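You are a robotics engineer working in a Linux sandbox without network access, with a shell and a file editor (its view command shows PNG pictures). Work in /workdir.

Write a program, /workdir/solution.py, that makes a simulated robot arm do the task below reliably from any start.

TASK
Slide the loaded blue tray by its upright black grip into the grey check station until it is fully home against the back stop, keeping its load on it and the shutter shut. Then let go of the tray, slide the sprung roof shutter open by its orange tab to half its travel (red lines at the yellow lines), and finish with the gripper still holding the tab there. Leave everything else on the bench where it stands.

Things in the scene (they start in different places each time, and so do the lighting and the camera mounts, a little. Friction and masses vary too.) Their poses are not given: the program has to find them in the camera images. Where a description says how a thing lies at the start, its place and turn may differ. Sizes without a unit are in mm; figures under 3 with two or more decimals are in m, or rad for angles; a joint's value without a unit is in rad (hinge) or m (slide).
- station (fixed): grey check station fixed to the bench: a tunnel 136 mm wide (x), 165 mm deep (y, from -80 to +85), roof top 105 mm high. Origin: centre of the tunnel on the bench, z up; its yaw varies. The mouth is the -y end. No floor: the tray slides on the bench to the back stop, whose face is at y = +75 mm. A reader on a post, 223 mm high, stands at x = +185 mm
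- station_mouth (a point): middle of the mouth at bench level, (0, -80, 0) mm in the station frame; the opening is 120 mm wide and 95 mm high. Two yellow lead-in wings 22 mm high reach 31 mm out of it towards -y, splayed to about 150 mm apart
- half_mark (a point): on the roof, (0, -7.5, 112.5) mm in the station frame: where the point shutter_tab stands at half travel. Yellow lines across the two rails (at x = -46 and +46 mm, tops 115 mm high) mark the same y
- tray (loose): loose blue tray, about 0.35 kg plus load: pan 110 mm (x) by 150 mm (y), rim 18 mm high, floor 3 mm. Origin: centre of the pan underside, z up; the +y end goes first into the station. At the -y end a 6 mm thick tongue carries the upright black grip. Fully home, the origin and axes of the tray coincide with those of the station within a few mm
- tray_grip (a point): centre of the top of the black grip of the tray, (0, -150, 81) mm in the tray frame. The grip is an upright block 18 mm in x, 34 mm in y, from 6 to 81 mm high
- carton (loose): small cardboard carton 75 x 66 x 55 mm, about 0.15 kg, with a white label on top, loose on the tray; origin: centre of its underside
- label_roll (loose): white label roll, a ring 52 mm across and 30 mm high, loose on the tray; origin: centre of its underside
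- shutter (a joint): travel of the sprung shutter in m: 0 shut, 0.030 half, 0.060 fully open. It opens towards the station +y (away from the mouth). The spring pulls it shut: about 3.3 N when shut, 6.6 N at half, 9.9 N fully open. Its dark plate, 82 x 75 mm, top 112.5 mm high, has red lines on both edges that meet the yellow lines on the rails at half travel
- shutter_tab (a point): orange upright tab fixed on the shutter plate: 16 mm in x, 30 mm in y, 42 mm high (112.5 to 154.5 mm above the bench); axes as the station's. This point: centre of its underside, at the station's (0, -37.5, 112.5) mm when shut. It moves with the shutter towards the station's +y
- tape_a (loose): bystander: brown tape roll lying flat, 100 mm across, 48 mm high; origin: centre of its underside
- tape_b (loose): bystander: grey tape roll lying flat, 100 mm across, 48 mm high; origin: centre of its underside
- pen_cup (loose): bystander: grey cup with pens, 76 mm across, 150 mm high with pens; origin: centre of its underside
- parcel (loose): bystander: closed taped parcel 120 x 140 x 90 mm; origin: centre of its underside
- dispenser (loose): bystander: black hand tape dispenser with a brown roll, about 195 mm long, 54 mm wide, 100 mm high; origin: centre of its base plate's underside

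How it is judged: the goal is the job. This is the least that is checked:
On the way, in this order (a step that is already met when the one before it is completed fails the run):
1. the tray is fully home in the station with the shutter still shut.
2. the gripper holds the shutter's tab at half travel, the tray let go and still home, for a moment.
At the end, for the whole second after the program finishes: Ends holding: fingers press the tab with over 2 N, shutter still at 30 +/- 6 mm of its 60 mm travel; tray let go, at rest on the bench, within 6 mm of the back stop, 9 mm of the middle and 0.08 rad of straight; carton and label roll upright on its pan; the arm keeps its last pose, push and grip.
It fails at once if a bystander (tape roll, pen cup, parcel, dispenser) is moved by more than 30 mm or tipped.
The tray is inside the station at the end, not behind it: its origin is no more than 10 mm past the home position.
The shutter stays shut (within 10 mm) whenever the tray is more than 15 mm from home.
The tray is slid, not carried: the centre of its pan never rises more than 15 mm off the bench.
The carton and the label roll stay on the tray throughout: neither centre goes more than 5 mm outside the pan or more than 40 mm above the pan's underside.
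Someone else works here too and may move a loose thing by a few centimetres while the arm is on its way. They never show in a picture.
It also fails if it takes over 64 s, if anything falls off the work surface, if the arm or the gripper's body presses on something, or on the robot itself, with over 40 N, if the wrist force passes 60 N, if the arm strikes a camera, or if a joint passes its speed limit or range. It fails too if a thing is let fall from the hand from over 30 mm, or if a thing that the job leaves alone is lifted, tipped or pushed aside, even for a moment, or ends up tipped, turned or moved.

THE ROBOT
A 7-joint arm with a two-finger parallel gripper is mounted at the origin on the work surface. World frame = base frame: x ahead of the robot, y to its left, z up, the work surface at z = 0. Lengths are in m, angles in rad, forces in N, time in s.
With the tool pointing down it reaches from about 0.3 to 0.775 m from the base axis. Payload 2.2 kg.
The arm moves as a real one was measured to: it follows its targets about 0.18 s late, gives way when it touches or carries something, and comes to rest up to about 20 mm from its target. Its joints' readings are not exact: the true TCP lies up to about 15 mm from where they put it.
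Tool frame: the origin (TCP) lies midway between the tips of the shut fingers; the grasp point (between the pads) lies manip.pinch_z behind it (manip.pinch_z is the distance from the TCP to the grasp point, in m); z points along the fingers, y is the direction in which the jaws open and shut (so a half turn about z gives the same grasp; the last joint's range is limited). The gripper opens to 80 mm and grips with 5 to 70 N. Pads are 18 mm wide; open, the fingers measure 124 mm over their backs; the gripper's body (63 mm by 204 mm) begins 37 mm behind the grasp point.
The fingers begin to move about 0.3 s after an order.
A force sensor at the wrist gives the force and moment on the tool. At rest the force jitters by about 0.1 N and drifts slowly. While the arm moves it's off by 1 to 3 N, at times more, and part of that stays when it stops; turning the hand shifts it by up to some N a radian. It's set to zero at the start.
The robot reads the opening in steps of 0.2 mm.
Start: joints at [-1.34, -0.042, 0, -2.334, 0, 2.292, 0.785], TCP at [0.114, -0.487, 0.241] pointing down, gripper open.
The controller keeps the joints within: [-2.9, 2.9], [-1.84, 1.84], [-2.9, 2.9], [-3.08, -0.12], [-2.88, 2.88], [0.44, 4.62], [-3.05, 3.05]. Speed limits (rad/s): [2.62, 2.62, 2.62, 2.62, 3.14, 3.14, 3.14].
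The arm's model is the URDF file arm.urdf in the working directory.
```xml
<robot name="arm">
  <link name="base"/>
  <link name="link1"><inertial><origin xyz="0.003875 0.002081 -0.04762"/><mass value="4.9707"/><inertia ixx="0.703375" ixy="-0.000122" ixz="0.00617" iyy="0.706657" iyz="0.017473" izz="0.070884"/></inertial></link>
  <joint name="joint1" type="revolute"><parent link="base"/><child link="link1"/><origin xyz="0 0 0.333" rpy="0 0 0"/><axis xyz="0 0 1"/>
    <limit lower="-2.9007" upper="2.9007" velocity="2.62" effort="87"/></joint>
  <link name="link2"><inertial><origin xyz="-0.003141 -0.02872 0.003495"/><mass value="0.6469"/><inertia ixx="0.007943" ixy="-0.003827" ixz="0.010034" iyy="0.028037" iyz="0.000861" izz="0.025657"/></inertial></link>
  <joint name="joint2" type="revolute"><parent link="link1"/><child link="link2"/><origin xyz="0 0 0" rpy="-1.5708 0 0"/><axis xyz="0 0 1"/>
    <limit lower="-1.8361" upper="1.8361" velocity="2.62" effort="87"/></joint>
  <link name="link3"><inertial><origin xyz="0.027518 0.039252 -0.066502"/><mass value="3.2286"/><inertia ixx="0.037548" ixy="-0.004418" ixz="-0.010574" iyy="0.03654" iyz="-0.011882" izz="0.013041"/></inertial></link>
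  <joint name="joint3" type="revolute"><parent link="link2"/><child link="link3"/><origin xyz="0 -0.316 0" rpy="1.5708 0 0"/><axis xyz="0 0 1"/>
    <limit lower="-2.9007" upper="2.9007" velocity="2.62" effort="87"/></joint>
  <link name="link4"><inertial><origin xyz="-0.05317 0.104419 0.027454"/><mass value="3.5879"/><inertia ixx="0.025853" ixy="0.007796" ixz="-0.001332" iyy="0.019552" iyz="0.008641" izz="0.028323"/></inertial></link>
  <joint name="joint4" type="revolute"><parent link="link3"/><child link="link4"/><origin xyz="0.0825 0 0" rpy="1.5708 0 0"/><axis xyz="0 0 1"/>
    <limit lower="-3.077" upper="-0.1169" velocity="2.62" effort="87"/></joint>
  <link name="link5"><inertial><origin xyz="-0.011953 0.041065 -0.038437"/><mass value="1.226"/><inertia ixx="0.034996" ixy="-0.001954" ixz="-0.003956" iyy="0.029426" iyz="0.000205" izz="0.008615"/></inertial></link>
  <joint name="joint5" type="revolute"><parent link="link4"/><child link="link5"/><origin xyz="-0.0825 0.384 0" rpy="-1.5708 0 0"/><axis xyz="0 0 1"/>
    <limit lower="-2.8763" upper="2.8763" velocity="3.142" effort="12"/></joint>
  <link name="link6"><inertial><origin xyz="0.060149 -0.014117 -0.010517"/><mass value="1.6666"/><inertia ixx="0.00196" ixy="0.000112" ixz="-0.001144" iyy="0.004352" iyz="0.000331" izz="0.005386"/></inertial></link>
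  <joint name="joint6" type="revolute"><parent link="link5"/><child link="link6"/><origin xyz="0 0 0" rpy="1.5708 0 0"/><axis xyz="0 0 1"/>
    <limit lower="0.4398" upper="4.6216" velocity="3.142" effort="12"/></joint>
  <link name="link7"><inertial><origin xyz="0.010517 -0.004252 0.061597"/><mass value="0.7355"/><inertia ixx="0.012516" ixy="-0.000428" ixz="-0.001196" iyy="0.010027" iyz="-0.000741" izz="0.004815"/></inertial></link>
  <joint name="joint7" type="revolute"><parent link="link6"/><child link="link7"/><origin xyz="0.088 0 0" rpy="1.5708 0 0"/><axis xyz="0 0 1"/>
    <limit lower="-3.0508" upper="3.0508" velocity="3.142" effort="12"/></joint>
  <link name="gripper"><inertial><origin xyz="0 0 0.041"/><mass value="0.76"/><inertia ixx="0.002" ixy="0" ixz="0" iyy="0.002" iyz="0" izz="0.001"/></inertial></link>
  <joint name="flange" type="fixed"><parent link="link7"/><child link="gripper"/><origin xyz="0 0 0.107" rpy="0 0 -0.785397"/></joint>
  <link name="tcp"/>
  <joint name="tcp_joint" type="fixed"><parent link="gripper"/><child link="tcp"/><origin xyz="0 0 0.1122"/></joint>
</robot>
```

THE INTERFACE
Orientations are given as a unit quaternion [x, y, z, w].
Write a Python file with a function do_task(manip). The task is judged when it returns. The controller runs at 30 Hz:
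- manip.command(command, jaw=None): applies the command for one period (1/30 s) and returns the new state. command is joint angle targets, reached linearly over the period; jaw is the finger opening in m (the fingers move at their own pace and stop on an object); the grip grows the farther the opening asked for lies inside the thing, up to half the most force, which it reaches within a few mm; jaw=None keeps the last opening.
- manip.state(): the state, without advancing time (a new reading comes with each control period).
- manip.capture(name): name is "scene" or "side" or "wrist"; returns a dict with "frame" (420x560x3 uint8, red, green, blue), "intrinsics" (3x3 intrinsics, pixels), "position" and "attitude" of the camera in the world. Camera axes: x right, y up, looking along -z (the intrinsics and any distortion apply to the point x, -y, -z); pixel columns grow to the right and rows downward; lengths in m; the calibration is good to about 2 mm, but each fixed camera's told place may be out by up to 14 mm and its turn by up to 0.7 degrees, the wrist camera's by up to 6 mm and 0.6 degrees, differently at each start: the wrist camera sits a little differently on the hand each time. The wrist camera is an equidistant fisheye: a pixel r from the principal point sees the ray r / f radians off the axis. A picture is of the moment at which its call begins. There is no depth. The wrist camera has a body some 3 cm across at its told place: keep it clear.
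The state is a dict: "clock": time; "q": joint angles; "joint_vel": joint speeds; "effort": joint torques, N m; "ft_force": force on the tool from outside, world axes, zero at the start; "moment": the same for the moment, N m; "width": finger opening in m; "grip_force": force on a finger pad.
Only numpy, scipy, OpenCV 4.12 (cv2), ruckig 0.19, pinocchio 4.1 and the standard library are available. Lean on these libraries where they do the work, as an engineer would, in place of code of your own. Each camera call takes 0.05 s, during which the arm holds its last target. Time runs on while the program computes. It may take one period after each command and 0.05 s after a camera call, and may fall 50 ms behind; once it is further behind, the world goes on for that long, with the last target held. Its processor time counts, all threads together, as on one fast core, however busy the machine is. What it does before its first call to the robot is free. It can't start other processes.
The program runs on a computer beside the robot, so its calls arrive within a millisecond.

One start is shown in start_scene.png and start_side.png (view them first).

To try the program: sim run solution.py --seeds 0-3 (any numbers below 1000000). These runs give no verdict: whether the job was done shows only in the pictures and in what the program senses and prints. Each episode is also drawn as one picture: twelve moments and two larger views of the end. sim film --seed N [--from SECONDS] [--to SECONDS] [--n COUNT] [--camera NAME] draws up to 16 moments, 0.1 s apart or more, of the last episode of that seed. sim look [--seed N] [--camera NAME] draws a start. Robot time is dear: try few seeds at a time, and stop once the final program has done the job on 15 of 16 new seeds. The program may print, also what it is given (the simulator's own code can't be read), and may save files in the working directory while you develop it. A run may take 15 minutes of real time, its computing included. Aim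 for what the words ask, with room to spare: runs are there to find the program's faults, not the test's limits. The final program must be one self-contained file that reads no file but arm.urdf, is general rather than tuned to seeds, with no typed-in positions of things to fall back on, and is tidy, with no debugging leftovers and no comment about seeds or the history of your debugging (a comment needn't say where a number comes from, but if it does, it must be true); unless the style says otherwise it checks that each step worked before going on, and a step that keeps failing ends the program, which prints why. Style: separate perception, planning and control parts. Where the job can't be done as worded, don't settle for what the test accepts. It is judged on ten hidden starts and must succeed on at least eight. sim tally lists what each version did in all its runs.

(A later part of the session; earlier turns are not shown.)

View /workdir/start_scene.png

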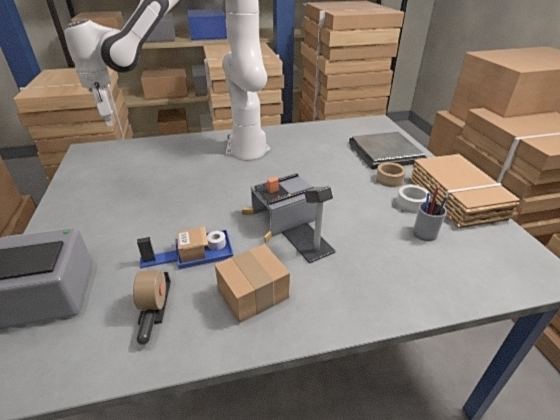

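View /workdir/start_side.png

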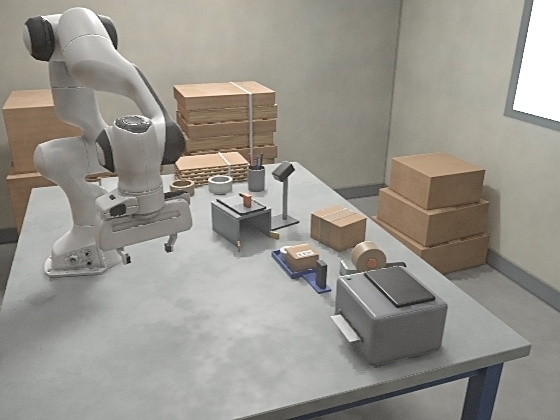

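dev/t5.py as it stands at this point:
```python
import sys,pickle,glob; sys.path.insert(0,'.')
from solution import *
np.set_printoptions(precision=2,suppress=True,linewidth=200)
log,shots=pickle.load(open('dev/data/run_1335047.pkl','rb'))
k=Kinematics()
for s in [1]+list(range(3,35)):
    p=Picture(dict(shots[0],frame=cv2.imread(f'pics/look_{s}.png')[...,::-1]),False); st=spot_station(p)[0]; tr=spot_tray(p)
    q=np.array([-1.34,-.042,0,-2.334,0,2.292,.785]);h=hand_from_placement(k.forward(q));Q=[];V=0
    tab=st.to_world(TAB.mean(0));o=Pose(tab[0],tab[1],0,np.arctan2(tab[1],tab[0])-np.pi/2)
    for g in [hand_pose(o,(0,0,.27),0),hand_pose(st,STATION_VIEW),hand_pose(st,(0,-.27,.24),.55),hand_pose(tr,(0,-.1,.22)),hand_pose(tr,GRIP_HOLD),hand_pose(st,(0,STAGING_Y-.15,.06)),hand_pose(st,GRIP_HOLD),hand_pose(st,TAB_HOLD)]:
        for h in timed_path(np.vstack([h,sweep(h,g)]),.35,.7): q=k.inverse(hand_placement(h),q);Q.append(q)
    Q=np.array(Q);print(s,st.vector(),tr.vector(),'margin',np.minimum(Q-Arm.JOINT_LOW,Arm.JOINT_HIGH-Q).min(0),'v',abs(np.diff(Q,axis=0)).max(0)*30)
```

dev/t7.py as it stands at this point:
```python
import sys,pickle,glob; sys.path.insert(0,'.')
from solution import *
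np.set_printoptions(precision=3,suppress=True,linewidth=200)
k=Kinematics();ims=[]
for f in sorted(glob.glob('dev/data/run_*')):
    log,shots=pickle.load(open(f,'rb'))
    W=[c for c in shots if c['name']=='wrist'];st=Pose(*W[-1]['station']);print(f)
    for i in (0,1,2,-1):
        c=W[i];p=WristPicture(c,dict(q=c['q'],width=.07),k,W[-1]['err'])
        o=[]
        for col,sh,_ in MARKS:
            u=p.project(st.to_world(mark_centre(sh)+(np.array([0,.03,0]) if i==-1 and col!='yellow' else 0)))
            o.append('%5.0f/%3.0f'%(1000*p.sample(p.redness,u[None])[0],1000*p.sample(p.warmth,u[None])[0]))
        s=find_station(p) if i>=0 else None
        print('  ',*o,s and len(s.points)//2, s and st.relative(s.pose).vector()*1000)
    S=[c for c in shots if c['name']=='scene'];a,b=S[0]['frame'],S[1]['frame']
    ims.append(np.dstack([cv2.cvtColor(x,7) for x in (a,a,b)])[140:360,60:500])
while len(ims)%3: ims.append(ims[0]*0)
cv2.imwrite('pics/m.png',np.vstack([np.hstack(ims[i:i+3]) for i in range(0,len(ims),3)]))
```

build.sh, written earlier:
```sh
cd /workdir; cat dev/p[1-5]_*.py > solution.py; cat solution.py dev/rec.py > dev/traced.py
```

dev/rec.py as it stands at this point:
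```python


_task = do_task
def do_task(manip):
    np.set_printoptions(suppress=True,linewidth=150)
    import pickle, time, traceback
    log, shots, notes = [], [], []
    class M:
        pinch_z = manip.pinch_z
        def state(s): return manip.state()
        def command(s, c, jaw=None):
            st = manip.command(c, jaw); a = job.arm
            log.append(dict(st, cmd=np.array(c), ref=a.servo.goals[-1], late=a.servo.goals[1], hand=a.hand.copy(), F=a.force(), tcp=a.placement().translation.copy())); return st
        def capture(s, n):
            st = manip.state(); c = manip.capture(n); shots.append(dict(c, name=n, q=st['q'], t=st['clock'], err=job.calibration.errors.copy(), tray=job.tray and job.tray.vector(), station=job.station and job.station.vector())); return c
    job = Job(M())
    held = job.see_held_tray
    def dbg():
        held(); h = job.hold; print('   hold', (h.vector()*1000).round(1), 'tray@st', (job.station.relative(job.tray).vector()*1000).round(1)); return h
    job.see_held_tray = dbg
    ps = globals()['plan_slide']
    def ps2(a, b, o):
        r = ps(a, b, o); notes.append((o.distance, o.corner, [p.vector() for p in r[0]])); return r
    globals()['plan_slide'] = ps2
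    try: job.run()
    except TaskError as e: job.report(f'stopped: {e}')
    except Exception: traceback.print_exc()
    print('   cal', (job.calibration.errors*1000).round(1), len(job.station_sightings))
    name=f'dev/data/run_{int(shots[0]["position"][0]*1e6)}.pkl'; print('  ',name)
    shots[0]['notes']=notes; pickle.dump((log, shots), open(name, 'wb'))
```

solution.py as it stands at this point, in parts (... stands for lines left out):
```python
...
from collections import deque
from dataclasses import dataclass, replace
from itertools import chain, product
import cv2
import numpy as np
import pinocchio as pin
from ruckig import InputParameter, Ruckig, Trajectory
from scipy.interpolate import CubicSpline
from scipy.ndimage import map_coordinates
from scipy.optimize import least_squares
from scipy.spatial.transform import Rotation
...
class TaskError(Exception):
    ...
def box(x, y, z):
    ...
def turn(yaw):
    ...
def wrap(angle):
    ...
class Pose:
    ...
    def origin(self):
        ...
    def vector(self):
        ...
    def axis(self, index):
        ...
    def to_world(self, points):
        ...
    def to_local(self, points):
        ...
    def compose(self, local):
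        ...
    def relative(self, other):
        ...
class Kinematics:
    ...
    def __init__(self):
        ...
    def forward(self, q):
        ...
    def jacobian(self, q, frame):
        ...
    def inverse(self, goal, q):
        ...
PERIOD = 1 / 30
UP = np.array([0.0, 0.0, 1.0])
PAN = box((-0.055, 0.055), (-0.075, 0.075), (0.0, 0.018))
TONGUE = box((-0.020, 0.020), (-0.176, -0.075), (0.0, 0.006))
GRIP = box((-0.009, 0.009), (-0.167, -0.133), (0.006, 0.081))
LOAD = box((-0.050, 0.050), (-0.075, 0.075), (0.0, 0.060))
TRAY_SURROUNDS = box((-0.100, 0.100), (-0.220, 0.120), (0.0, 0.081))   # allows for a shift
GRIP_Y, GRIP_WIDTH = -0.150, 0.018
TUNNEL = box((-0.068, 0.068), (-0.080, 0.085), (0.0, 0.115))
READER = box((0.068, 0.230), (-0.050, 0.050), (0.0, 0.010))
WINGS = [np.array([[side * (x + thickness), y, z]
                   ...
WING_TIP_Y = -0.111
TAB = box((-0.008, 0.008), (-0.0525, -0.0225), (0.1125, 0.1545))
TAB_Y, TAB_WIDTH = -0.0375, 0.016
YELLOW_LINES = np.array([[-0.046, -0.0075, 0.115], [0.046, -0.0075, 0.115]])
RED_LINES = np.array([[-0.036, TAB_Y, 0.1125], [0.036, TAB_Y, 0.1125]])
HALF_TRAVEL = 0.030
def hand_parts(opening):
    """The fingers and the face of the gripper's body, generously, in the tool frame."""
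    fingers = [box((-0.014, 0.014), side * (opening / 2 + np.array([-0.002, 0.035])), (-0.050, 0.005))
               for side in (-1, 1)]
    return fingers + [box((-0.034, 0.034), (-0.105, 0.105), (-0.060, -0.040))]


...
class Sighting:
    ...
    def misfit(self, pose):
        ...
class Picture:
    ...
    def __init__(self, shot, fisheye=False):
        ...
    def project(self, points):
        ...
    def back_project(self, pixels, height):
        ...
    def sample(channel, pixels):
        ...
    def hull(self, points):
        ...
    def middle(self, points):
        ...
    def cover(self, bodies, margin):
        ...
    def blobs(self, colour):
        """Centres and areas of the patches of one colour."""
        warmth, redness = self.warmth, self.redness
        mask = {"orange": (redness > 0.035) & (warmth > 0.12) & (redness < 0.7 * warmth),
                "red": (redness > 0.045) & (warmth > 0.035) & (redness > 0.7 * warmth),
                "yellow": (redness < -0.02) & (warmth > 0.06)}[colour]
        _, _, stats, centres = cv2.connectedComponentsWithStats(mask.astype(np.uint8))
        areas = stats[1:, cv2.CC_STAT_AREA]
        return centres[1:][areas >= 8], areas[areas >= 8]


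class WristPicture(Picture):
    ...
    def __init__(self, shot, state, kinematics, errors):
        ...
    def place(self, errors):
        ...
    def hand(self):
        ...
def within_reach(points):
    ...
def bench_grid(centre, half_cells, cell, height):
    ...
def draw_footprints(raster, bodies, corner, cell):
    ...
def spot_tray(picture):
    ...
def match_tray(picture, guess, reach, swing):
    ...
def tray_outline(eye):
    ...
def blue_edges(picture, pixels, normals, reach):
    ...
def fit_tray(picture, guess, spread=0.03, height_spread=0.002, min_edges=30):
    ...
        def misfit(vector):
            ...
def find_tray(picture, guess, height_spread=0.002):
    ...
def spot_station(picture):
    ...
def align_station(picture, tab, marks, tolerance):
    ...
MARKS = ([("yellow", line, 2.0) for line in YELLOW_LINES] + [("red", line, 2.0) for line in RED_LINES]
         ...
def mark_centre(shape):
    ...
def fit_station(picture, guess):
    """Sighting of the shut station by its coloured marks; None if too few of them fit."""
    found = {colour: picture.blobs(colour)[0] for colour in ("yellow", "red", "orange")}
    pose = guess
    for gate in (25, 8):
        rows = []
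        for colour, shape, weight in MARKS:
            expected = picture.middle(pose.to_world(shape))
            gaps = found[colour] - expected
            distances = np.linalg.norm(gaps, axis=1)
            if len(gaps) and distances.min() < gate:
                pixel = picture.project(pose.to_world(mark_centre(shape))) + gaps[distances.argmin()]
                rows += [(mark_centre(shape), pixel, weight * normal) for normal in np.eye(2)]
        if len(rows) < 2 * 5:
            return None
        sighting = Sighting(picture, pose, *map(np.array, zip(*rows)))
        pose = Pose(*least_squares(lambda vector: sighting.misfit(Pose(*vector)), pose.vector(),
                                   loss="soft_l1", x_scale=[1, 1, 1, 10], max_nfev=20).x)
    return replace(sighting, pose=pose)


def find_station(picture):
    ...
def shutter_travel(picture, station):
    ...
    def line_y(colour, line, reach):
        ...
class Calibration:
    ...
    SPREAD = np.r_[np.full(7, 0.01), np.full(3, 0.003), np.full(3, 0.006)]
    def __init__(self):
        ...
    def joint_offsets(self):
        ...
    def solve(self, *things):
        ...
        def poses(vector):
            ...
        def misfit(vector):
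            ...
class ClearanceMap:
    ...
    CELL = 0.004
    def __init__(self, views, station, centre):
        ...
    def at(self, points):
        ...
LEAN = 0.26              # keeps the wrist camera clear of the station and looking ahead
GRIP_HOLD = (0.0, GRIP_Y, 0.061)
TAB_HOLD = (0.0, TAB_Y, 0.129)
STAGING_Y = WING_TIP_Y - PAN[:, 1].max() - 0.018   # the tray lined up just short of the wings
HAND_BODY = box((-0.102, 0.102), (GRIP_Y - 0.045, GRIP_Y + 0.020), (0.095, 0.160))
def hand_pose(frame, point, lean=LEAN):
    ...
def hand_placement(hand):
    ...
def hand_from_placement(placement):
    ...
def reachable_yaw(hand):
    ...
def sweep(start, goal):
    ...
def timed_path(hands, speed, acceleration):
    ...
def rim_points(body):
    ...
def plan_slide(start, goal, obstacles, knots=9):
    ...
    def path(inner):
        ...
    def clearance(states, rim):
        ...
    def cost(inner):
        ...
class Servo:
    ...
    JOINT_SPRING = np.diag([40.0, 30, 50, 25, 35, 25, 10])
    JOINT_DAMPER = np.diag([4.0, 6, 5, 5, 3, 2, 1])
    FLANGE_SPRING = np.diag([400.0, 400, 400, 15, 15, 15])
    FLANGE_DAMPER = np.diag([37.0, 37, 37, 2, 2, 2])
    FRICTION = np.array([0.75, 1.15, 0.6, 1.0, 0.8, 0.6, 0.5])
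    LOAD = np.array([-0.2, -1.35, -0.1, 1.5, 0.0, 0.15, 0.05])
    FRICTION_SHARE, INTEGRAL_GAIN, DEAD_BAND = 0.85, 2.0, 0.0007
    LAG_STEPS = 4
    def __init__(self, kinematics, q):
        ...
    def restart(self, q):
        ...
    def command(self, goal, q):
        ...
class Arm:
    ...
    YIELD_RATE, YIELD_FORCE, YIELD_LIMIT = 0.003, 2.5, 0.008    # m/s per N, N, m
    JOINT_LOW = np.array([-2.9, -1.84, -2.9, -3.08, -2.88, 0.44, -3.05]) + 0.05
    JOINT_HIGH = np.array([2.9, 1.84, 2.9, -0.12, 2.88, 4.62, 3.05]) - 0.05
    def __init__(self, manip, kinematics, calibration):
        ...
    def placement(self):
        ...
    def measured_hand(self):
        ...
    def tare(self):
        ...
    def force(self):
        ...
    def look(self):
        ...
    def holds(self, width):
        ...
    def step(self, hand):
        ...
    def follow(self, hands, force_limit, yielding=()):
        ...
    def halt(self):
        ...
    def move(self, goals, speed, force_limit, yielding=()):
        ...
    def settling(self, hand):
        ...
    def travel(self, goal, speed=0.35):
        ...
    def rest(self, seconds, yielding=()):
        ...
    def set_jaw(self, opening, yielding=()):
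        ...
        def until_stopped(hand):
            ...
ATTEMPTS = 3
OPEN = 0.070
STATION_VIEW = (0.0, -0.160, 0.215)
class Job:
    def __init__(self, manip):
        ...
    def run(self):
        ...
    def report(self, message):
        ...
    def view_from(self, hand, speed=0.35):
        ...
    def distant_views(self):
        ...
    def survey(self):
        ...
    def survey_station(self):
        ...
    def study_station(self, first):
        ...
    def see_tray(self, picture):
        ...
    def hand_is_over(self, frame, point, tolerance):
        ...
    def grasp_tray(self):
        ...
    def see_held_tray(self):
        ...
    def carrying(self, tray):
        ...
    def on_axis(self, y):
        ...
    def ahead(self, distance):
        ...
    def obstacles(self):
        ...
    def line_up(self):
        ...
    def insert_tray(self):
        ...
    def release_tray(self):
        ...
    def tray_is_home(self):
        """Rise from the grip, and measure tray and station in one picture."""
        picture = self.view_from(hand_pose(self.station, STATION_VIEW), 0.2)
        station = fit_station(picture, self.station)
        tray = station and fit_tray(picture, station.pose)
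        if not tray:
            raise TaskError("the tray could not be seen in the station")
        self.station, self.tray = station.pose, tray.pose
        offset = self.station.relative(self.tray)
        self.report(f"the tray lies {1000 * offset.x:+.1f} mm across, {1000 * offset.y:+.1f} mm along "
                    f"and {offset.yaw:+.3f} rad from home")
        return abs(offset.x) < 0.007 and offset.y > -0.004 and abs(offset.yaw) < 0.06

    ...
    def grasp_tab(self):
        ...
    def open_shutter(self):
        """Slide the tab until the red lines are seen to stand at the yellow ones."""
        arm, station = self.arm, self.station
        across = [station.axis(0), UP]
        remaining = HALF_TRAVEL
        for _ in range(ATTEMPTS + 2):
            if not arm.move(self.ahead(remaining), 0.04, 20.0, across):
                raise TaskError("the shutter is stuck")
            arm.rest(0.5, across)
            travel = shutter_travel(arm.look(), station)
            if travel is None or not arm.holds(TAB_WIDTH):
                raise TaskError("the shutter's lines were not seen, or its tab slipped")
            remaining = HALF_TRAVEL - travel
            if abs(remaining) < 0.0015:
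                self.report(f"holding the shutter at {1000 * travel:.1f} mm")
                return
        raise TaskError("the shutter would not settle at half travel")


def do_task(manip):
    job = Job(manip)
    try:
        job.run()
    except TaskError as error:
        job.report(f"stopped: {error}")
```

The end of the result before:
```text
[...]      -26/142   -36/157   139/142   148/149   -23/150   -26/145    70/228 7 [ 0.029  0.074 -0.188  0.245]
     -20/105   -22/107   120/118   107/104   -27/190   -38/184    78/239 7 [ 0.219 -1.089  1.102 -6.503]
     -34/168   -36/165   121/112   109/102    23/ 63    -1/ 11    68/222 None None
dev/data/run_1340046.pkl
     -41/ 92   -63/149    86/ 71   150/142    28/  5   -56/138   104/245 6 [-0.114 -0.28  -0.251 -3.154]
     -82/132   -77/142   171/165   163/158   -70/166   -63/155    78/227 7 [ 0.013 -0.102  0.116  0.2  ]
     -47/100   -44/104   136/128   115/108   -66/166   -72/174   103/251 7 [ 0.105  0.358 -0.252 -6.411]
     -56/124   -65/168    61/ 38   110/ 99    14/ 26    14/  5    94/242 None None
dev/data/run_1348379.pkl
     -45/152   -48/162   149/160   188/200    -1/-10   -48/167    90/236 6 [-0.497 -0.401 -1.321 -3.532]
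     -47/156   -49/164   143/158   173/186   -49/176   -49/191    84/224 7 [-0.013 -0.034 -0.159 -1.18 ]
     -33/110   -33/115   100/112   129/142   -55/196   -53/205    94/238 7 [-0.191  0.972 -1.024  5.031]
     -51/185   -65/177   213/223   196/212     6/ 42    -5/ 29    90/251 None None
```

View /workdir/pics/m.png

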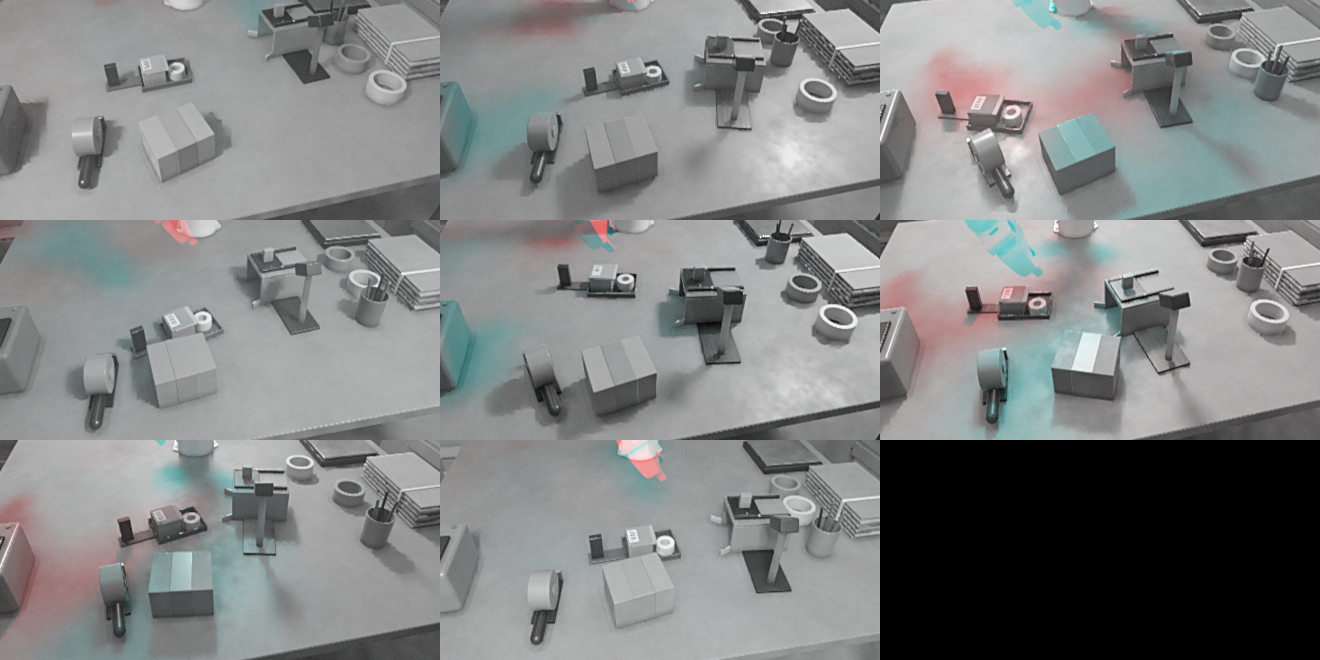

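```bash
cd /workdir; python3 dev/t5.py | cut -d']' -f1 > /tmp/before; python3 - <<'E'
h=open('dev/p1_head.py').read()
h=h.replace('''    return fingers + [box((-0.034, 0.034), (-0.105, 0.105), (-0.060, -0.040))]''','''    edges = np.linspace(-0.105, 0.105, 8)     # in pieces, because the fisheye bends it
    return fingers + [box((-0.034, 0.034), span, (-0.060, -0.040)) for span in zip(edges, edges[1:])]''')
open('dev/p1_head.py','w').write(h)
p=open('dev/p2_perc.py').read()
p=p.replace("(redness > 0.035) & (warmth > 0.12)","(redness > 0.032) & (warmth > 0.12)").replace("(redness > 0.045) & (warmth > 0.035)","(redness > 0.038) & (warmth > 0.02)").replace("(redness < -0.02) & (warmth > 0.06)","(redness < -0.01) & (warmth > 0.05)").replace("len(rows) < 2 * 5","len(rows) < 2 * 4")
open('dev/p2_perc.py','w').write(p)
t=open('dev/p5_task.py').read()
a=t.index("        station = fit_station(picture, self.station)"); b=t.index("        offset = self.station.relative(self.tray)\n        self.report")
t=t[:a]+'''        station = fit_station(picture, self.station)
        if station:
            self.station = station.pose
        tray = fit_tray(picture, self.station)
        if not tray:
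            raise TaskError("the tray could not be seen in the station")
        self.tray = tray.pose
'''+t[b:]
t=t.replace('''        remaining = HALF_TRAVEL
''','''        start = arm.placement().translation
        remaining = HALF_TRAVEL
''').replace('''            travel = shutter_travel(arm.look(), station)
            if travel is None or not arm.holds(TAB_WIDTH):
                raise TaskError("the shutter's lines were not seen, or its tab slipped")
''','''            if not arm.holds(TAB_WIDTH):
                raise TaskError("the shutter's tab slipped out of the fingers")
            travel = shutter_travel(arm.look(), station)
            if travel is None:
                self.report("the lines cannot be made out, so the hand's own travel is used")
                travel = (arm.placement().translation - start) @ station.axis(1)
''')
open('dev/p5_task.py','w').write(t)
r=open('dev/rec.py').read()
r=r.replace("    print('   cal'","    job.manip.capture('scene'); job.manip.capture('side')\n    print('   cal'")
open('dev/rec.py','w').write(r)
f=r.replace("    try: job.run()","""    n = dict(see=0, home=0, line=0)
    sv = job.survey
    def survey():
        sv(); job.tray = job.tray.compose(Pose(0.03, -0.025, 0, 0.15))
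    job.survey = survey
    ih = job.tray_is_home
    def home():
        n['home'] += 1; return ih() and n['home'] > 1
    job.tray_is_home = home
    lu = job.line_up
    def line():
        lu(); n['line'] += 1
        if n['line'] == 1: job.hold = replace(job.hold, x=job.hold.x + 0.012)
    job.line_up = line
    try: job.run()""")
open('dev/fault_tail.py','w').write(f)
E
sh dev/build.sh; cat solution.py dev/fault_tail.py > dev/fault.py;  python3 dev/t5.py | cut -d']' -f1 > /tmp/after; diff /tmp/before /tmp/after; sed -i 's/^    W=\[c/    W=[c/' dev/t7.py; python3 dev/t7.py | cut -c70-; sim run dev/fault.py --seeds 20
```

```text
1,2c1,2
< 1 [ 0.58  0.26 -0.    0.34
< 3 [ 0.45  0.28 -0.   -0.22
---
> 1 [ 0.58  0.27 -0.    0.3 
> 3 [ 0.45  0.28 -0.   -0.26
23c23
< 24 [ 0.59  0.25 -0.   -0.02
---
> 24 [ 0.59  0.25 -0.    0.02
25c25
< 26 [ 0.56  0.11 -0.    0.14
---
> 26 [ 0.56  0.11 -0.    0.18
29c29
< 30 [ 0.46  0.26 -0.    0.1 
---
> 30 [ 0.46  0.26 -0.    0.06

234 5 [-0.116 -0.153 -0.666 -0.478]
214 7 [-0.016 -0.099 -0.088  0.799]
254 7 [-0.16   0.826 -0.935  1.997]
237 None None

243 7 [-0.191 -0.094 -0.343  2.58 ]
226 7 [-0.04  -0.055 -0.023 -0.379]
226 7 [-0.218  0.589 -0.505 -5.513]
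236 None None

252 7 [-0.013 -0.128  0.094  2.677]
245 7 [-0.035  0.148 -0.421  1.148]
224 7 [-0.056  1.417 -1.657 -1.776]
255 None None

237 6 [-0.381 -0.191 -1.657 -1.027]
232 7 [-0.049  0.045 -0.776 -0.097]
210 7 [-0.084  0.734 -1.162 -0.329]
251 None None

242 7 [-0.22  -0.43   1.197 -1.605]
225 7 [-0.139 -0.131  0.645 -1.627]
210 7 [-0.171  1.352 -0.837 -6.559]
247 None None

229 6 [-0.137 -0.009 -0.99   3.552]
228 7 [-0.076  0.361 -1.2    0.886]
239 7 [ 0.122  2.19  -2.563 -4.997]
222 None None

245 5 [-0.352 -0.441 -1.332  0.432]
227 7 [ 0.022 -0.28   0.336 -0.367]
251 7 [ 0.09   0.586 -0.438 -3.767]
242 None None

236 6 [-0.554 -0.433 -1.433 -3.065]
224 7 [-0.058  0.055 -0.214 -1.306]
238 7 [ 0.047  0.97  -1.048  1.485]
251 None None
seed 20: ran (53.58 s, 0.08 s of it while the program computed)
  peaks (forces smoothed over 0.04 s; joint_speed as a share of its limit): {'wrist_N': 9.17, 'joint_speed': 0.67}
  printed:
     12.5 s: the tray has been shifted
       hold [  -0.  -149.4   58.6   -1.7] tray@st [  43.1 -485.8   -1.8  492.2]
     18.1 s: sliding the tray to the mouth, 26 mm clear of other things
       hold [  -0.2 -149.3   58.6   -1.1] tray@st [   0.4 -204.1   -1.4   -2.2]
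     29.8 s: the tray met the back stop -1.2 mm from where expected
     32.8 s: the tray lies +4.2 mm across, +0.0 mm along and +0.003 rad from home
       hold [  -0.5 -149.1   61.2   -7.7] tray@st [ 5.  -1.9 -0.7  7. ]
     41.2 s: the tray met the back stop -1.6 mm from where expected
     44.2 s: the tray lies -3.0 mm across, +0.4 mm along and +0.002 rad from home
     52.1 s: holding the shutter at 31.0 mm
       cal [ -0.    9.6  -5.7  -3.4  22.2 -11.2  -2.    0.4  -1.2   1.9   4.    0.5  -0.7] 3
       dev/data/run_1337197.pkl
seed 20 drawn, picture: /workdir/pics/film_12_20.png
1 run
```

```bash
cd /workdir; sed -n 1,135p solution.py; echo ...; sed -n '/^# Planning/,$p' solution.py; awk 'length>110' solution.py | wc -l; wc -l solution.py
```

```text
"""Slide the loaded tray home into the check station, then hold the shutter half open.

Parts: perception (pictures to poses), planning (poses to paths), control (paths to
joint commands) and the task that ties them together. Units are m, rad, N and s.
"""
from collections import deque
from dataclasses import dataclass, replace
from itertools import chain, product

import cv2
import numpy as np
import pinocchio as pin
from ruckig import InputParameter, Ruckig, Trajectory
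from scipy.interpolate import CubicSpline
from scipy.ndimage import map_coordinates
from scipy.optimize import least_squares
from scipy.spatial.transform import Rotation

cv2.setNumThreads(1)


class TaskError(Exception):
    """A step failed and cannot be put right."""


# ======================================================================================
# Geometry: the arm, and the shapes of the things, each in its own frame
# ======================================================================================

def box(x, y, z):
    """The eight corners of a box, from its extent along each axis."""
    return np.array(list(product(x, y, z)), float)


def turn(yaw):
    c, s = np.cos(yaw), np.sin(yaw)
    return np.array([[c, -s, 0.0], [s, c, 0.0], [0.0, 0.0, 1.0]])


def wrap(angle):
    return (angle + np.pi) % (2 * np.pi) - np.pi


@dataclass(frozen=True)
class Pose:
    """An upright frame: an origin, and a turn about the vertical."""
    x: float
    y: float
    z: float
    yaw: float

    @property
    def origin(self):
        return np.array([self.x, self.y, self.z])

    def vector(self):
        return np.array([self.x, self.y, self.z, self.yaw])

    def axis(self, index):
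        return turn(self.yaw)[:, index]

    def to_world(self, points):
        return np.asarray(points) @ turn(self.yaw).T + self.origin

    def to_local(self, points):
        return (np.asarray(points) - self.origin) @ turn(self.yaw)

    def compose(self, local):
        return Pose(*self.to_world(local.origin), self.yaw + local.yaw)

    def relative(self, other):
        """The other pose, expressed in this frame."""
        return Pose(*self.to_local(other.origin), wrap(other.yaw - self.yaw))


class Kinematics:
    """Forward and inverse kinematics of the TCP."""

    def __init__(self):
        self.model = pin.buildModelFromUrdf("arm.urdf")
        self.data = self.model.createData()
        self.tcp = self.model.getFrameId("tcp")
        self.flange = self.model.getFrameId("gripper")

    def forward(self, q):
        pin.framesForwardKinematics(self.model, self.data, q)
        return self.data.oMf[self.tcp].copy()

    def jacobian(self, q, frame):
        return pin.computeFrameJacobian(self.model, self.data, q, frame, pin.LOCAL_WORLD_ALIGNED)

    def inverse(self, goal, q):
        """Joints for a goal close to where q is, keeping the elbow upright."""
        for _ in range(2):
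            now = self.forward(q)
            error = np.r_[goal.translation - now.translation, pin.log3(goal.rotation @ now.rotation.T)]
            system = np.vstack([self.jacobian(q, self.tcp), np.eye(7)[2], 0.01 * np.eye(7)])
            q = q + np.linalg.lstsq(system, np.r_[error, -q[2], np.zeros(7)], rcond=None)[0]
        return q


PERIOD = 1 / 30
UP = np.array([0.0, 0.0, 1.0])

PAN = box((-0.055, 0.055), (-0.075, 0.075), (0.0, 0.018))
TONGUE = box((-0.020, 0.020), (-0.176, -0.075), (0.0, 0.006))
GRIP = box((-0.009, 0.009), (-0.167, -0.133), (0.006, 0.081))
LOAD = box((-0.050, 0.050), (-0.075, 0.075), (0.0, 0.060))
TRAY_SURROUNDS = box((-0.100, 0.100), (-0.220, 0.120), (0.0, 0.081))   # allows for a shift
GRIP_Y, GRIP_WIDTH = -0.150, 0.018

TUNNEL = box((-0.068, 0.068), (-0.080, 0.085), (0.0, 0.115))
READER = box((0.068, 0.230), (-0.050, 0.050), (0.0, 0.010))
WINGS = [np.array([[side * (x + thickness), y, z]
                   for x, y in ((0.060, -0.080), (0.075, -0.111))
                   for thickness in (0.0, 0.005) for z in (0.0, 0.022)]) for side in (-1, 1)]
WING_TIP_Y = -0.111
TAB = box((-0.008, 0.008), (-0.0525, -0.0225), (0.1125, 0.1545))
TAB_Y, TAB_WIDTH = -0.0375, 0.016
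YELLOW_LINES = np.array([[-0.046, -0.0075, 0.115], [0.046, -0.0075, 0.115]])
RED_LINES = np.array([[-0.036, TAB_Y, 0.1125], [0.036, TAB_Y, 0.1125]])
HALF_TRAVEL = 0.030


def hand_parts(opening):
    """The fingers and the face of the gripper's body, generously, in the tool frame."""
    fingers = [box((-0.014, 0.014), side * (opening / 2 + np.array([-0.002, 0.035])), (-0.050, 0.005))
               for side in (-1, 1)]
    edges = np.linspace(-0.105, 0.105, 8)     # in pieces, because the fisheye bends it
    return fingers + [box((-0.034, 0.034), span, (-0.060, -0.040)) for span in zip(edges, edges[1:])]


# ======================================================================================
# Perception
# ======================================================================================
...
# Planning
#
# A hand pose is (x, y, z, yaw, lean): the TCP's place, the yaw of a frame whose x is the
# jaws' direction and whose +y side carries the camera, and how far the hand leans back.
# ======================================================================================

LEAN = 0.26              # keeps the wrist camera clear of the station and looking ahead
GRIP_HOLD = (0.0, GRIP_Y, 0.061)
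TAB_HOLD = (0.0, TAB_Y, 0.129)
STAGING_Y = WING_TIP_Y - PAN[:, 1].max() - 0.018   # the tray lined up just short of the wings
HAND_BODY = box((-0.102, 0.102), (GRIP_Y - 0.045, GRIP_Y + 0.020), (0.095, 0.160))


def hand_pose(frame, point, lean=LEAN):
    """The hand pose with the TCP at a point of a frame, square to that frame."""
    return np.r_[frame.to_world(point), frame.yaw, lean]


def hand_placement(hand):
    c, s = np.cos(hand[4]), np.sin(hand[4])
    return pin.SE3(turn(hand[3]) @ np.array([[0, 1, 0], [c, 0, s], [s, 0, -c]]), np.array(hand[:3]))


def hand_from_placement(placement):
    rotation = placement.rotation
    return np.r_[placement.translation, np.arctan2(rotation[1, 1], rotation[0, 1]),
                 np.arcsin(rotation[2, 0])]


def reachable_yaw(hand):
    """The hand's yaw, give or take whole turns, nearest the middle of the last joint's range."""
    middle = np.arctan2(hand[1], hand[0]) - np.pi / 4
    return middle + wrap(hand[3] - middle)


def sweep(start, goal):
    """Hand poses leading to a goal in an arc round the base, which a straight line may graze."""
    ends = np.array([start, goal])
    ends[:, 0], ends[:, 1] = np.hypot(ends[:, 0], ends[:, 1]), np.arctan2(ends[:, 1], ends[:, 0])
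    ends[1, 3] = reachable_yaw(goal)
    hands = np.linspace(*ends, 5)[1:]
    hands[:, 0], hands[:, 1] = hands[:, 0] * np.cos(hands[:, 1]), hands[:, 0] * np.sin(hands[:, 1])
    return hands


def timed_path(hands, speed, acceleration):
    """Hand poses one control period apart, along a smooth curve through the given ones."""
    hands = np.array(hands)
    lever = [1, 1, 1, 0.25, 0.25]     # a turn counts as the travel of a point this far out
    steps = np.linalg.norm(np.diff(hands, axis=0) * lever, axis=1) + 1e-6
    lengths = np.r_[0.0, np.cumsum(steps)]
    request, profile = InputParameter(1), Trajectory(1)
    request.current_position, request.target_position = [0.0], [lengths[-1]]
    request.max_velocity, request.max_acceleration = [speed], [acceleration]
    request.max_jerk = [4 * acceleration]
    Ruckig(1).calculate(request, profile)
    times = np.minimum(np.arange(PERIOD, profile.duration + PERIOD, PERIOD), profile.duration)
    return CubicSpline(lengths, hands)([profile.at_time(time)[0][0] for time in times])


def rim_points(body):
    """Points about 2 cm apart round the footprint of a box."""
    corners = body[[0, 2, 6, 4, 0]]
    return np.vstack([np.linspace(a, b, int(np.linalg.norm(b - a) / 0.02) + 1, endpoint=False)
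                      for a, b in zip(corners, corners[1:])])


def plan_slide(start, goal, obstacles, knots=9):
    """Tray poses from start to goal: short, smooth, and with room round tray and hand.

    Also returns the least clearance of the tray on the way.
    """
    tray_rim = np.vstack([rim_points(PAN), rim_points(TONGUE)])
    hand_rim = rim_points(HAND_BODY)
    ends = np.array([[start.x, start.y, start.yaw],
                     [goal.x, goal.y, start.yaw + wrap(goal.yaw - start.yaw)]])

    def path(inner):
        return np.vstack([ends[0], inner.reshape(-1, 3), ends[1]])

    def clearance(states, rim):
        c, s = np.cos(states[:, 2:]), np.sin(states[:, 2:])
        return obstacles.at(np.dstack([states[:, :1] + c * rim[:, 0] - s * rim[:, 1],
                                       states[:, 1:2] + s * rim[:, 0] + c * rim[:, 1]]))

    def cost(inner):
        states = path(inner)
        scaled = states * [1, 1, 0.15]
        return np.r_[np.diff(scaled, axis=0).ravel(), 3 * np.diff(scaled, 2, axis=0).ravel(),
                     np.maximum(0.025 - clearance(states[1:-1], tray_rim), 0).ravel(),
                     0.15 * np.maximum(0.010 - clearance(states[1:-1], hand_rim), 0).ravel()]

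    straight = np.linspace(*ends, knots)[1:-1].ravel()
    states = path(least_squares(cost, straight, max_nfev=15).x)
    dense = CubicSpline(np.arange(knots), states)(np.linspace(0, knots - 1, 4 * knots))
    return [Pose(x, y, start.z, yaw) for x, y, yaw in states], clearance(dense, tray_rim).min()


# ======================================================================================
# Control
# ======================================================================================

class Servo:
    """Turns a stream of joint goals into commands that the soft, sticky arm follows closely.

    The feedforward inverts a spring, damper and friction model that matches logged motions
    of the arm; an integrator takes up the rest.
    """
    JOINT_SPRING = np.diag([40.0, 30, 50, 25, 35, 25, 10])
    JOINT_DAMPER = np.diag([4.0, 6, 5, 5, 3, 2, 1])
    FLANGE_SPRING = np.diag([400.0, 400, 400, 15, 15, 15])
    FLANGE_DAMPER = np.diag([37.0, 37, 37, 2, 2, 2])
    FRICTION = np.array([0.75, 1.15, 0.6, 1.0, 0.8, 0.6, 0.5])
    LOAD = np.array([-0.2, -1.35, -0.1, 1.5, 0.0, 0.15, 0.05])
    FRICTION_SHARE, INTEGRAL_GAIN, DEAD_BAND = 0.85, 2.0, 0.0007
    LAG_STEPS = 4

    def __init__(self, kinematics, q):
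        self.kinematics = kinematics
        self.goals = deque(maxlen=self.LAG_STEPS + 1)
        self.restart(q)

    def restart(self, q):
        """Stand at q, giving up any push that has been built up."""
        self.goals.extend([q] * self.goals.maxlen)
        self.integral, self.sliding = np.zeros((2, 7))

    def command(self, goal, q):
        self.goals.append(goal)
        before, now = self.goals[-3], self.goals[-2]
        speed, acceleration = (goal - before) / (2 * PERIOD), (goal - 2 * now + before) / PERIOD ** 2
        error = self.goals[0] - q
        error -= np.clip(error, -self.DEAD_BAND, self.DEAD_BAND)
        self.integral = np.clip(self.integral + self.INTEGRAL_GAIN * PERIOD * error, -0.08, 0.08)
        self.sliding = np.clip(self.sliding + (goal - now) / 0.0007, -1, 1)

        model, data = self.kinematics.model, self.kinematics.data
        jacobian = self.kinematics.jacobian(now, self.kinematics.flange)
        spring = self.JOINT_SPRING + jacobian.T @ self.FLANGE_SPRING @ jacobian
        damper = self.JOINT_DAMPER + jacobian.T @ self.FLANGE_DAMPER @ jacobian
        torque = (pin.crba(model, data, now) @ acceleration + damper @ speed + self.LOAD
                  + self.FRICTION_SHARE * self.FRICTION * self.sliding)
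        return now + self.integral + np.linalg.solve(spring, torque)


class Arm:
    """Moves the hand along paths, feels contact, works the fingers and takes wrist pictures."""
    YIELD_RATE, YIELD_FORCE, YIELD_LIMIT = 0.003, 2.5, 0.008    # m/s per N, N, m
    JOINT_LOW = np.array([-2.9, -1.84, -2.9, -3.08, -2.88, 0.44, -3.05]) + 0.05
    JOINT_HIGH = np.array([2.9, 1.84, 2.9, -0.12, 2.88, 4.62, 3.05]) - 0.05

    def __init__(self, manip, kinematics, calibration):
        self.manip, self.kinematics, self.calibration = manip, kinematics, calibration
        self.state = manip.state()
        self.q_goal = np.array(self.state["q"])
        self.hand = hand_from_placement(kinematics.forward(self.q_goal))
        self.servo = Servo(kinematics, self.q_goal)
        self.offsets = np.zeros(7)    # the calibration's joint offsets, blended in gradually
        self.jaw = None
        self.forces = deque([np.array(self.state["ft_force"])], maxlen=3)
        self.rests = []
        self.tare()

    # ---- senses ----

    def placement(self):
        return self.kinematics.forward(self.state["q"] + self.calibration.joint_offsets)

    def measured_hand(self):
        return hand_from_placement(self.placement())

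    def tare(self):
        """Zero the force while touching nothing, and learn the bias that turns with the hand."""
        rotation, force = self.placement().rotation, np.mean(self.forces, axis=0)
        self.rests.append((rotation, force))
        turns = np.vstack([other - rotation for other, _ in self.rests] + [0.05 * np.eye(3)])
        changes = np.concatenate([other - force for _, other in self.rests] + [np.zeros(3)])
        self.tool_bias = np.linalg.lstsq(turns, changes, rcond=None)[0]
        self.world_bias = force - rotation @ self.tool_bias

    def force(self):
        return np.mean(self.forces, axis=0) - self.placement().rotation @ self.tool_bias - self.world_bias

    def look(self):
        self.state = self.manip.state()
        return WristPicture(self.manip.capture("wrist"), self.state, self.kinematics, self.calibration.errors)

    def holds(self, width):
        return abs(self.state["width"] - width) < 0.004 and self.state["grip_force"] > 10

    # ---- motion ----

    def step(self, hand):
        """One control period towards a hand pose."""
        self.hand = hand
        self.q_goal = self.kinematics.inverse(hand_placement(hand), self.q_goal)
        if np.any(self.q_goal < self.JOINT_LOW) or np.any(self.q_goal > self.JOINT_HIGH):
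            raise TaskError("the arm cannot reach the pose it needs")
        self.offsets += np.clip(self.calibration.joint_offsets - self.offsets, -0.0005, 0.0005)
        command = self.servo.command(self.q_goal - self.offsets, self.state["q"])
        self.state = self.manip.command(command, self.jaw)
        self.forces.append(np.array(self.state["ft_force"]))

    def follow(self, hands, force_limit, yielding=()):
        """Track timed hand poses, giving way to force along the yielding directions.

        Stops where it is, and returns False, if the force passes the limit.
        """
        axes = np.reshape(yielding, (-1, 3))
        given = np.zeros(len(axes))
        for hand in hands:
            force = self.force()
            if np.linalg.norm(force) > force_limit:
                self.halt()
                return False
            push = axes @ force
            excess = push - np.clip(push, -self.YIELD_FORCE, self.YIELD_FORCE)
            given = np.clip(given + self.YIELD_RATE * PERIOD * excess, -self.YIELD_LIMIT, self.YIELD_LIMIT)
            self.step(hand + np.r_[given @ axes, 0, 0])
        return True

    def halt(self):
        """Make the hand's present place its goal."""
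        self.hand = np.r_[self.placement().translation, self.hand[3:]]
        self.q_goal = self.kinematics.inverse(hand_placement(self.hand), self.q_goal)
        self.servo.restart(self.q_goal - self.offsets)
        self.step(self.hand)

    def move(self, goals, speed, force_limit, yielding=()):
        """Pass through one or more hand poses and settle; False if force stopped the move."""
        hands = np.vstack([self.hand, goals])
        hands[:, 3] = np.unwrap(hands[:, 3])
        path = timed_path(hands, speed, max(2 * speed, 0.15))
        return self.follow(chain(path, self.settling(path[-1])), force_limit, yielding)

    def settling(self, hand):
        """Repeats a pose until the arm has come to rest there, or for a second at most."""
        for count in range(30):
            error = np.linalg.norm(self.placement().translation - self.hand[:3])
            if count > Servo.LAG_STEPS and error < 0.0015 and np.abs(self.state["joint_vel"]).max() < 0.02:
                return
            yield hand

    def travel(self, goal, speed=0.35):
        """Move through free space."""
        if not self.move(sweep(self.hand, goal), speed, 20.0):
            raise TaskError("the hand met something on its way")

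    def rest(self, seconds, yielding=()):
        self.follow([self.hand] * round(seconds / PERIOD), np.inf, yielding)

    def set_jaw(self, opening, yielding=()):
        """Order an opening and wait until the fingers have stopped."""
        def until_stopped(hand):
            widths = deque(maxlen=5)
            for count in range(60):
                widths.append(self.state["width"])
                if count > 15 and np.ptp(widths) < 0.0003:
                    return
                yield hand

        self.jaw = opening
        self.follow(until_stopped(self.hand), np.inf, yielding)


# ======================================================================================
# The task
# ======================================================================================

ATTEMPTS = 3
OPEN = 0.070
STATION_VIEW = (0.0, -0.160, 0.215)


class Job:
    def __init__(self, manip):
        self.manip = manip
        self.calibration = Calibration()
        self.arm = Arm(manip, Kinematics(), self.calibration)
        self.station = self.tray = None
        self.hold = None              # the pose of the hand in the frame of the held tray
        self.station_sightings = []
        self.tray_views = []          # (picture, the tray's pose in it)

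    def run(self):
        self.survey()
        for _ in range(ATTEMPTS):
            self.grasp_tray()
            self.insert_tray()
            self.release_tray()
            if self.tray_is_home():
                break
        else:
            raise TaskError("the tray would not stay home")
        self.grasp_tab()
        self.open_shutter()

    def report(self, message):
        print(f"{self.arm.state['clock']:5.1f} s: {message}")

    def view_from(self, hand, speed=0.35):
        self.arm.travel(hand, speed)
        self.arm.tare()
        return self.arm.look()

    def distant_views(self):
        return (Picture(self.manip.capture(name)) for name in ("scene", "side"))

    # ---- finding things ----

    def survey(self):
        """Locate station and tray, and calibrate the arm and its camera on them."""
        self.arm.jaw = OPEN
        self.survey_station()
        for picture in self.distant_views():
            rough = spot_tray(picture)
            sighting = rough and find_tray(self.view_from(hand_pose(rough, (0, -0.10, 0.22))), rough, 0.01)
            if sighting:
                break
        else:
            raise TaskError("the tray was not found")
        self.station, self.tray = self.calibration.solve(self.station_sightings, [sighting])
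        self.tray_views.append((sighting.picture, self.tray))

    def survey_station(self):
        for picture in self.distant_views():
            for rough in spot_station(picture)[:2]:
                tab = rough.to_world(TAB.mean(axis=0))
                outward = Pose(tab[0], tab[1], 0.0, np.arctan2(tab[1], tab[0]) - np.pi / 2)
                sighting = find_station(self.view_from(hand_pose(outward, (0, 0, 0.27), lean=0.0)))
                if sighting:
                    return self.study_station(sighting)
        raise TaskError("the station was not found")

    def study_station(self, first):
        """Add views from where the hand will be at the end and at the start of the insertion."""
        self.station_sightings = [first]
        self.station, = self.calibration.solve(self.station_sightings)
        for point, lean in ((STATION_VIEW, LEAN), ((0, -0.27, 0.24), 0.55)):
            picture = self.view_from(hand_pose(self.station, point, lean))
            sighting = find_station(picture)
            if sighting:
                self.station_sightings.append(sighting)
                self.station, = self.calibration.solve(self.station_sightings)
        if len(self.station_sightings) < 2:
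            raise TaskError("the station's marks could not be made out")

    def see_tray(self, picture):
        sighting = find_tray(picture, self.tray)
        if sighting:
            self.tray = sighting.pose
        return sighting is not None

    def hand_is_over(self, frame, point, tolerance):
        """Whether the hand stands over a point of a frame, and square to it."""
        hand = frame.relative(Pose(*self.arm.measured_hand()[:4]))
        return np.hypot(hand.x - point[0], hand.y - point[1]) < tolerance and abs(hand.yaw) < 0.06

    # ---- the tray ----

    def grasp_tray(self):
        """Take the grip, looking again at each stage in case the tray has been shifted."""
        arm = self.arm
        hover = GRIP_HOLD + 0.055 * UP
        for _ in range(2 * ATTEMPTS):
            picture = self.view_from(hand_pose(self.tray, hover), 0.25)
            if not self.see_tray(picture):
                self.see_tray(self.view_from(hand_pose(self.tray, (0, GRIP_Y, 0.22))))
                continue
            if not self.hand_is_over(self.tray, hover, 0.010):
                self.report("the tray has been shifted")
                continue
            self.tray_views.append((picture, self.tray))
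            if (arm.move(hand_pose(self.tray, GRIP_HOLD), 0.10, 8.0) and self.see_tray(arm.look())
                    and self.hand_is_over(self.tray, GRIP_HOLD, 0.006)):
                arm.set_jaw(0.0, [self.tray.axis(0)])
                if arm.holds(GRIP_WIDTH):
                    return
                arm.set_jaw(OPEN)
            self.report("the grip was not where expected")
            arm.travel(np.r_[arm.hand[:2], hover[2], arm.hand[3:]], 0.15)
        raise TaskError("the tray's grip could not be taken")

    def see_held_tray(self):
        """Measure the held tray, and how it sits in the hand."""
        if not self.arm.holds(GRIP_WIDTH):
            raise TaskError("the tray's grip slipped out of the fingers")
        hand = Pose(*self.arm.measured_hand()[:4])
        guess = hand.compose(Pose(*np.negative(GRIP_HOLD), 0.0))
        sighting = fit_tray(self.arm.look(), replace(guess, z=self.tray.z), spread=0.003)
        if not sighting:
            raise TaskError("the held tray could not be seen")
        self.tray = sighting.pose
        self.hold = self.tray.relative(hand)

    def carrying(self, tray):
        """The hand pose that puts the held tray at a pose, at the hand's present height."""
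        hand = tray.compose(self.hold)
        return np.array([hand.x, hand.y, self.arm.hand[2], hand.yaw, LEAN])

    def on_axis(self, y):
        return self.station.compose(Pose(0.0, y, 0.0, 0.0))

    def ahead(self, distance):
        """The present hand pose, advanced along the station's axis."""
        return self.arm.hand + np.r_[distance * self.station.axis(1), 0, 0]

    def obstacles(self):
        fixed = [self.station.to_world(body) for body in (TUNNEL, TAB, READER, *WINGS)]
        surrounds = self.tray_views[0][1].to_world(TRAY_SURROUNDS)
        views = [(sighting.picture, fixed + [surrounds]) for sighting in self.station_sightings]
        views += [(picture, fixed + [tray.to_world(body) for body in (PAN, TONGUE, GRIP, LOAD)])
                  for picture, tray in self.tray_views]
        return ClearanceMap(views, self.station, (self.tray.origin + self.station.origin) / 2)

    def line_up(self):
        """Slide the tray to the front of the mouth and square it up."""
        staging = self.on_axis(STAGING_Y)
        path, clearance = plan_slide(self.tray, staging, self.obstacles())
        self.report(f"sliding the tray to the mouth, {1000 * clearance:.0f} mm clear of other things")
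        if clearance < 0:
            raise TaskError("there is no clear way to the station")
        for _ in range(ATTEMPTS + 1):
            if not self.arm.move([self.carrying(pose) for pose in path[1:]], 0.10, 12.0, [UP]):
                raise TaskError("the tray met something on its way to the station")
            self.see_held_tray()
            offset = staging.relative(self.tray)
            nose = offset.to_world((0, PAN[:, 1].max(), 0))
            if abs(nose[0]) < 0.003 and abs(offset.yaw) < 0.025:
                break
            path = [self.tray, staging]

    def insert_tray(self):
        """Push the held tray in until it is felt to meet the back stop."""
        arm, station = self.arm, self.station
        across = [station.axis(0), UP]
        self.see_held_tray()
        offset = station.relative(self.tray)
        if offset.y < STAGING_Y + 0.03 or abs(offset.x) > 0.02:
            self.line_up()
        for _ in range(ATTEMPTS):
            if arm.move(self.carrying(self.on_axis(-0.014)), 0.07, 12.0, across):
                if arm.move(self.ahead(0.040), 0.014, 8.0, across):
                    raise TaskError("the back stop was not felt")
            depth = station.to_local(arm.placement().translation)[1] - self.hold.y
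            if depth > -0.006:
                arm.move(self.ahead(0.002), 0.02, 15.0, across)   # lean on the stop until let go
                self.report(f"the tray met the back stop {1000 * depth:+.1f} mm from where expected")
                return
            self.report(f"the tray stuck {-1000 * depth:.0f} mm short of home")
            if not arm.move(self.ahead(STAGING_Y - depth), 0.07, 15.0, across):
                raise TaskError("the tray is jammed in the station")
            self.see_held_tray()
            self.line_up()
        raise TaskError("the tray would not go home")

    def release_tray(self):
        self.arm.set_jaw(OPEN)
        if self.arm.state["width"] < OPEN - 0.01:
            raise TaskError("the fingers did not let go of the tray")

    def tray_is_home(self):
        """Rise from the grip, and measure tray and station in one picture."""
        picture = self.view_from(hand_pose(self.station, STATION_VIEW), 0.2)
        station = fit_station(picture, self.station)
        if station:
            self.station = station.pose
        tray = fit_tray(picture, self.station)
        if not tray:
            raise TaskError("the tray could not be seen in the station")
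        self.tray = tray.pose
        offset = self.station.relative(self.tray)
        self.report(f"the tray lies {1000 * offset.x:+.1f} mm across, {1000 * offset.y:+.1f} mm along "
                    f"and {offset.yaw:+.3f} rad from home")
        return abs(offset.x) < 0.007 and offset.y > -0.004 and abs(offset.yaw) < 0.06

    # ---- the shutter ----

    def grasp_tab(self):
        arm, station = self.arm, self.station
        target = np.add(TAB_HOLD, (self.hold.x, 0, 0))   # the held tray showed where the jaws meet
        hover = target + 0.055 * UP
        arm.jaw = 0.050
        for _ in range(ATTEMPTS):
            arm.travel(hand_pose(station, hover), 0.2)
            arm.tare()
            if arm.move(hand_pose(station, target), 0.10, 8.0):
                arm.set_jaw(0.0, [station.axis(0)])
                if arm.holds(TAB_WIDTH):
                    return
                arm.set_jaw(0.050)
        raise TaskError("the shutter's tab could not be taken")

    def open_shutter(self):
        """Slide the tab until the red lines are seen to stand at the yellow ones."""
        arm, station = self.arm, self.station
        across = [station.axis(0), UP]
        start = arm.placement().translation
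        remaining = HALF_TRAVEL
        for _ in range(ATTEMPTS + 2):
            if not arm.move(self.ahead(remaining), 0.04, 20.0, across):
                raise TaskError("the shutter is stuck")
            arm.rest(0.5, across)
            if not arm.holds(TAB_WIDTH):
                raise TaskError("the shutter's tab slipped out of the fingers")
            travel = shutter_travel(arm.look(), station)
            if travel is None:
                self.report("the lines cannot be made out, so the hand's own travel is used")
                travel = (arm.placement().translation - start) @ station.axis(1)
            remaining = HALF_TRAVEL - travel
            if abs(remaining) < 0.0015:
                self.report(f"holding the shutter at {1000 * travel:.1f} mm")
                return
        raise TaskError("the shutter would not settle at half travel")


def do_task(manip):
    job = Job(manip)
    try:
        job.run()
    except TaskError as error:
        job.report(f"stopped: {error}")
0
1046 solution.py
```

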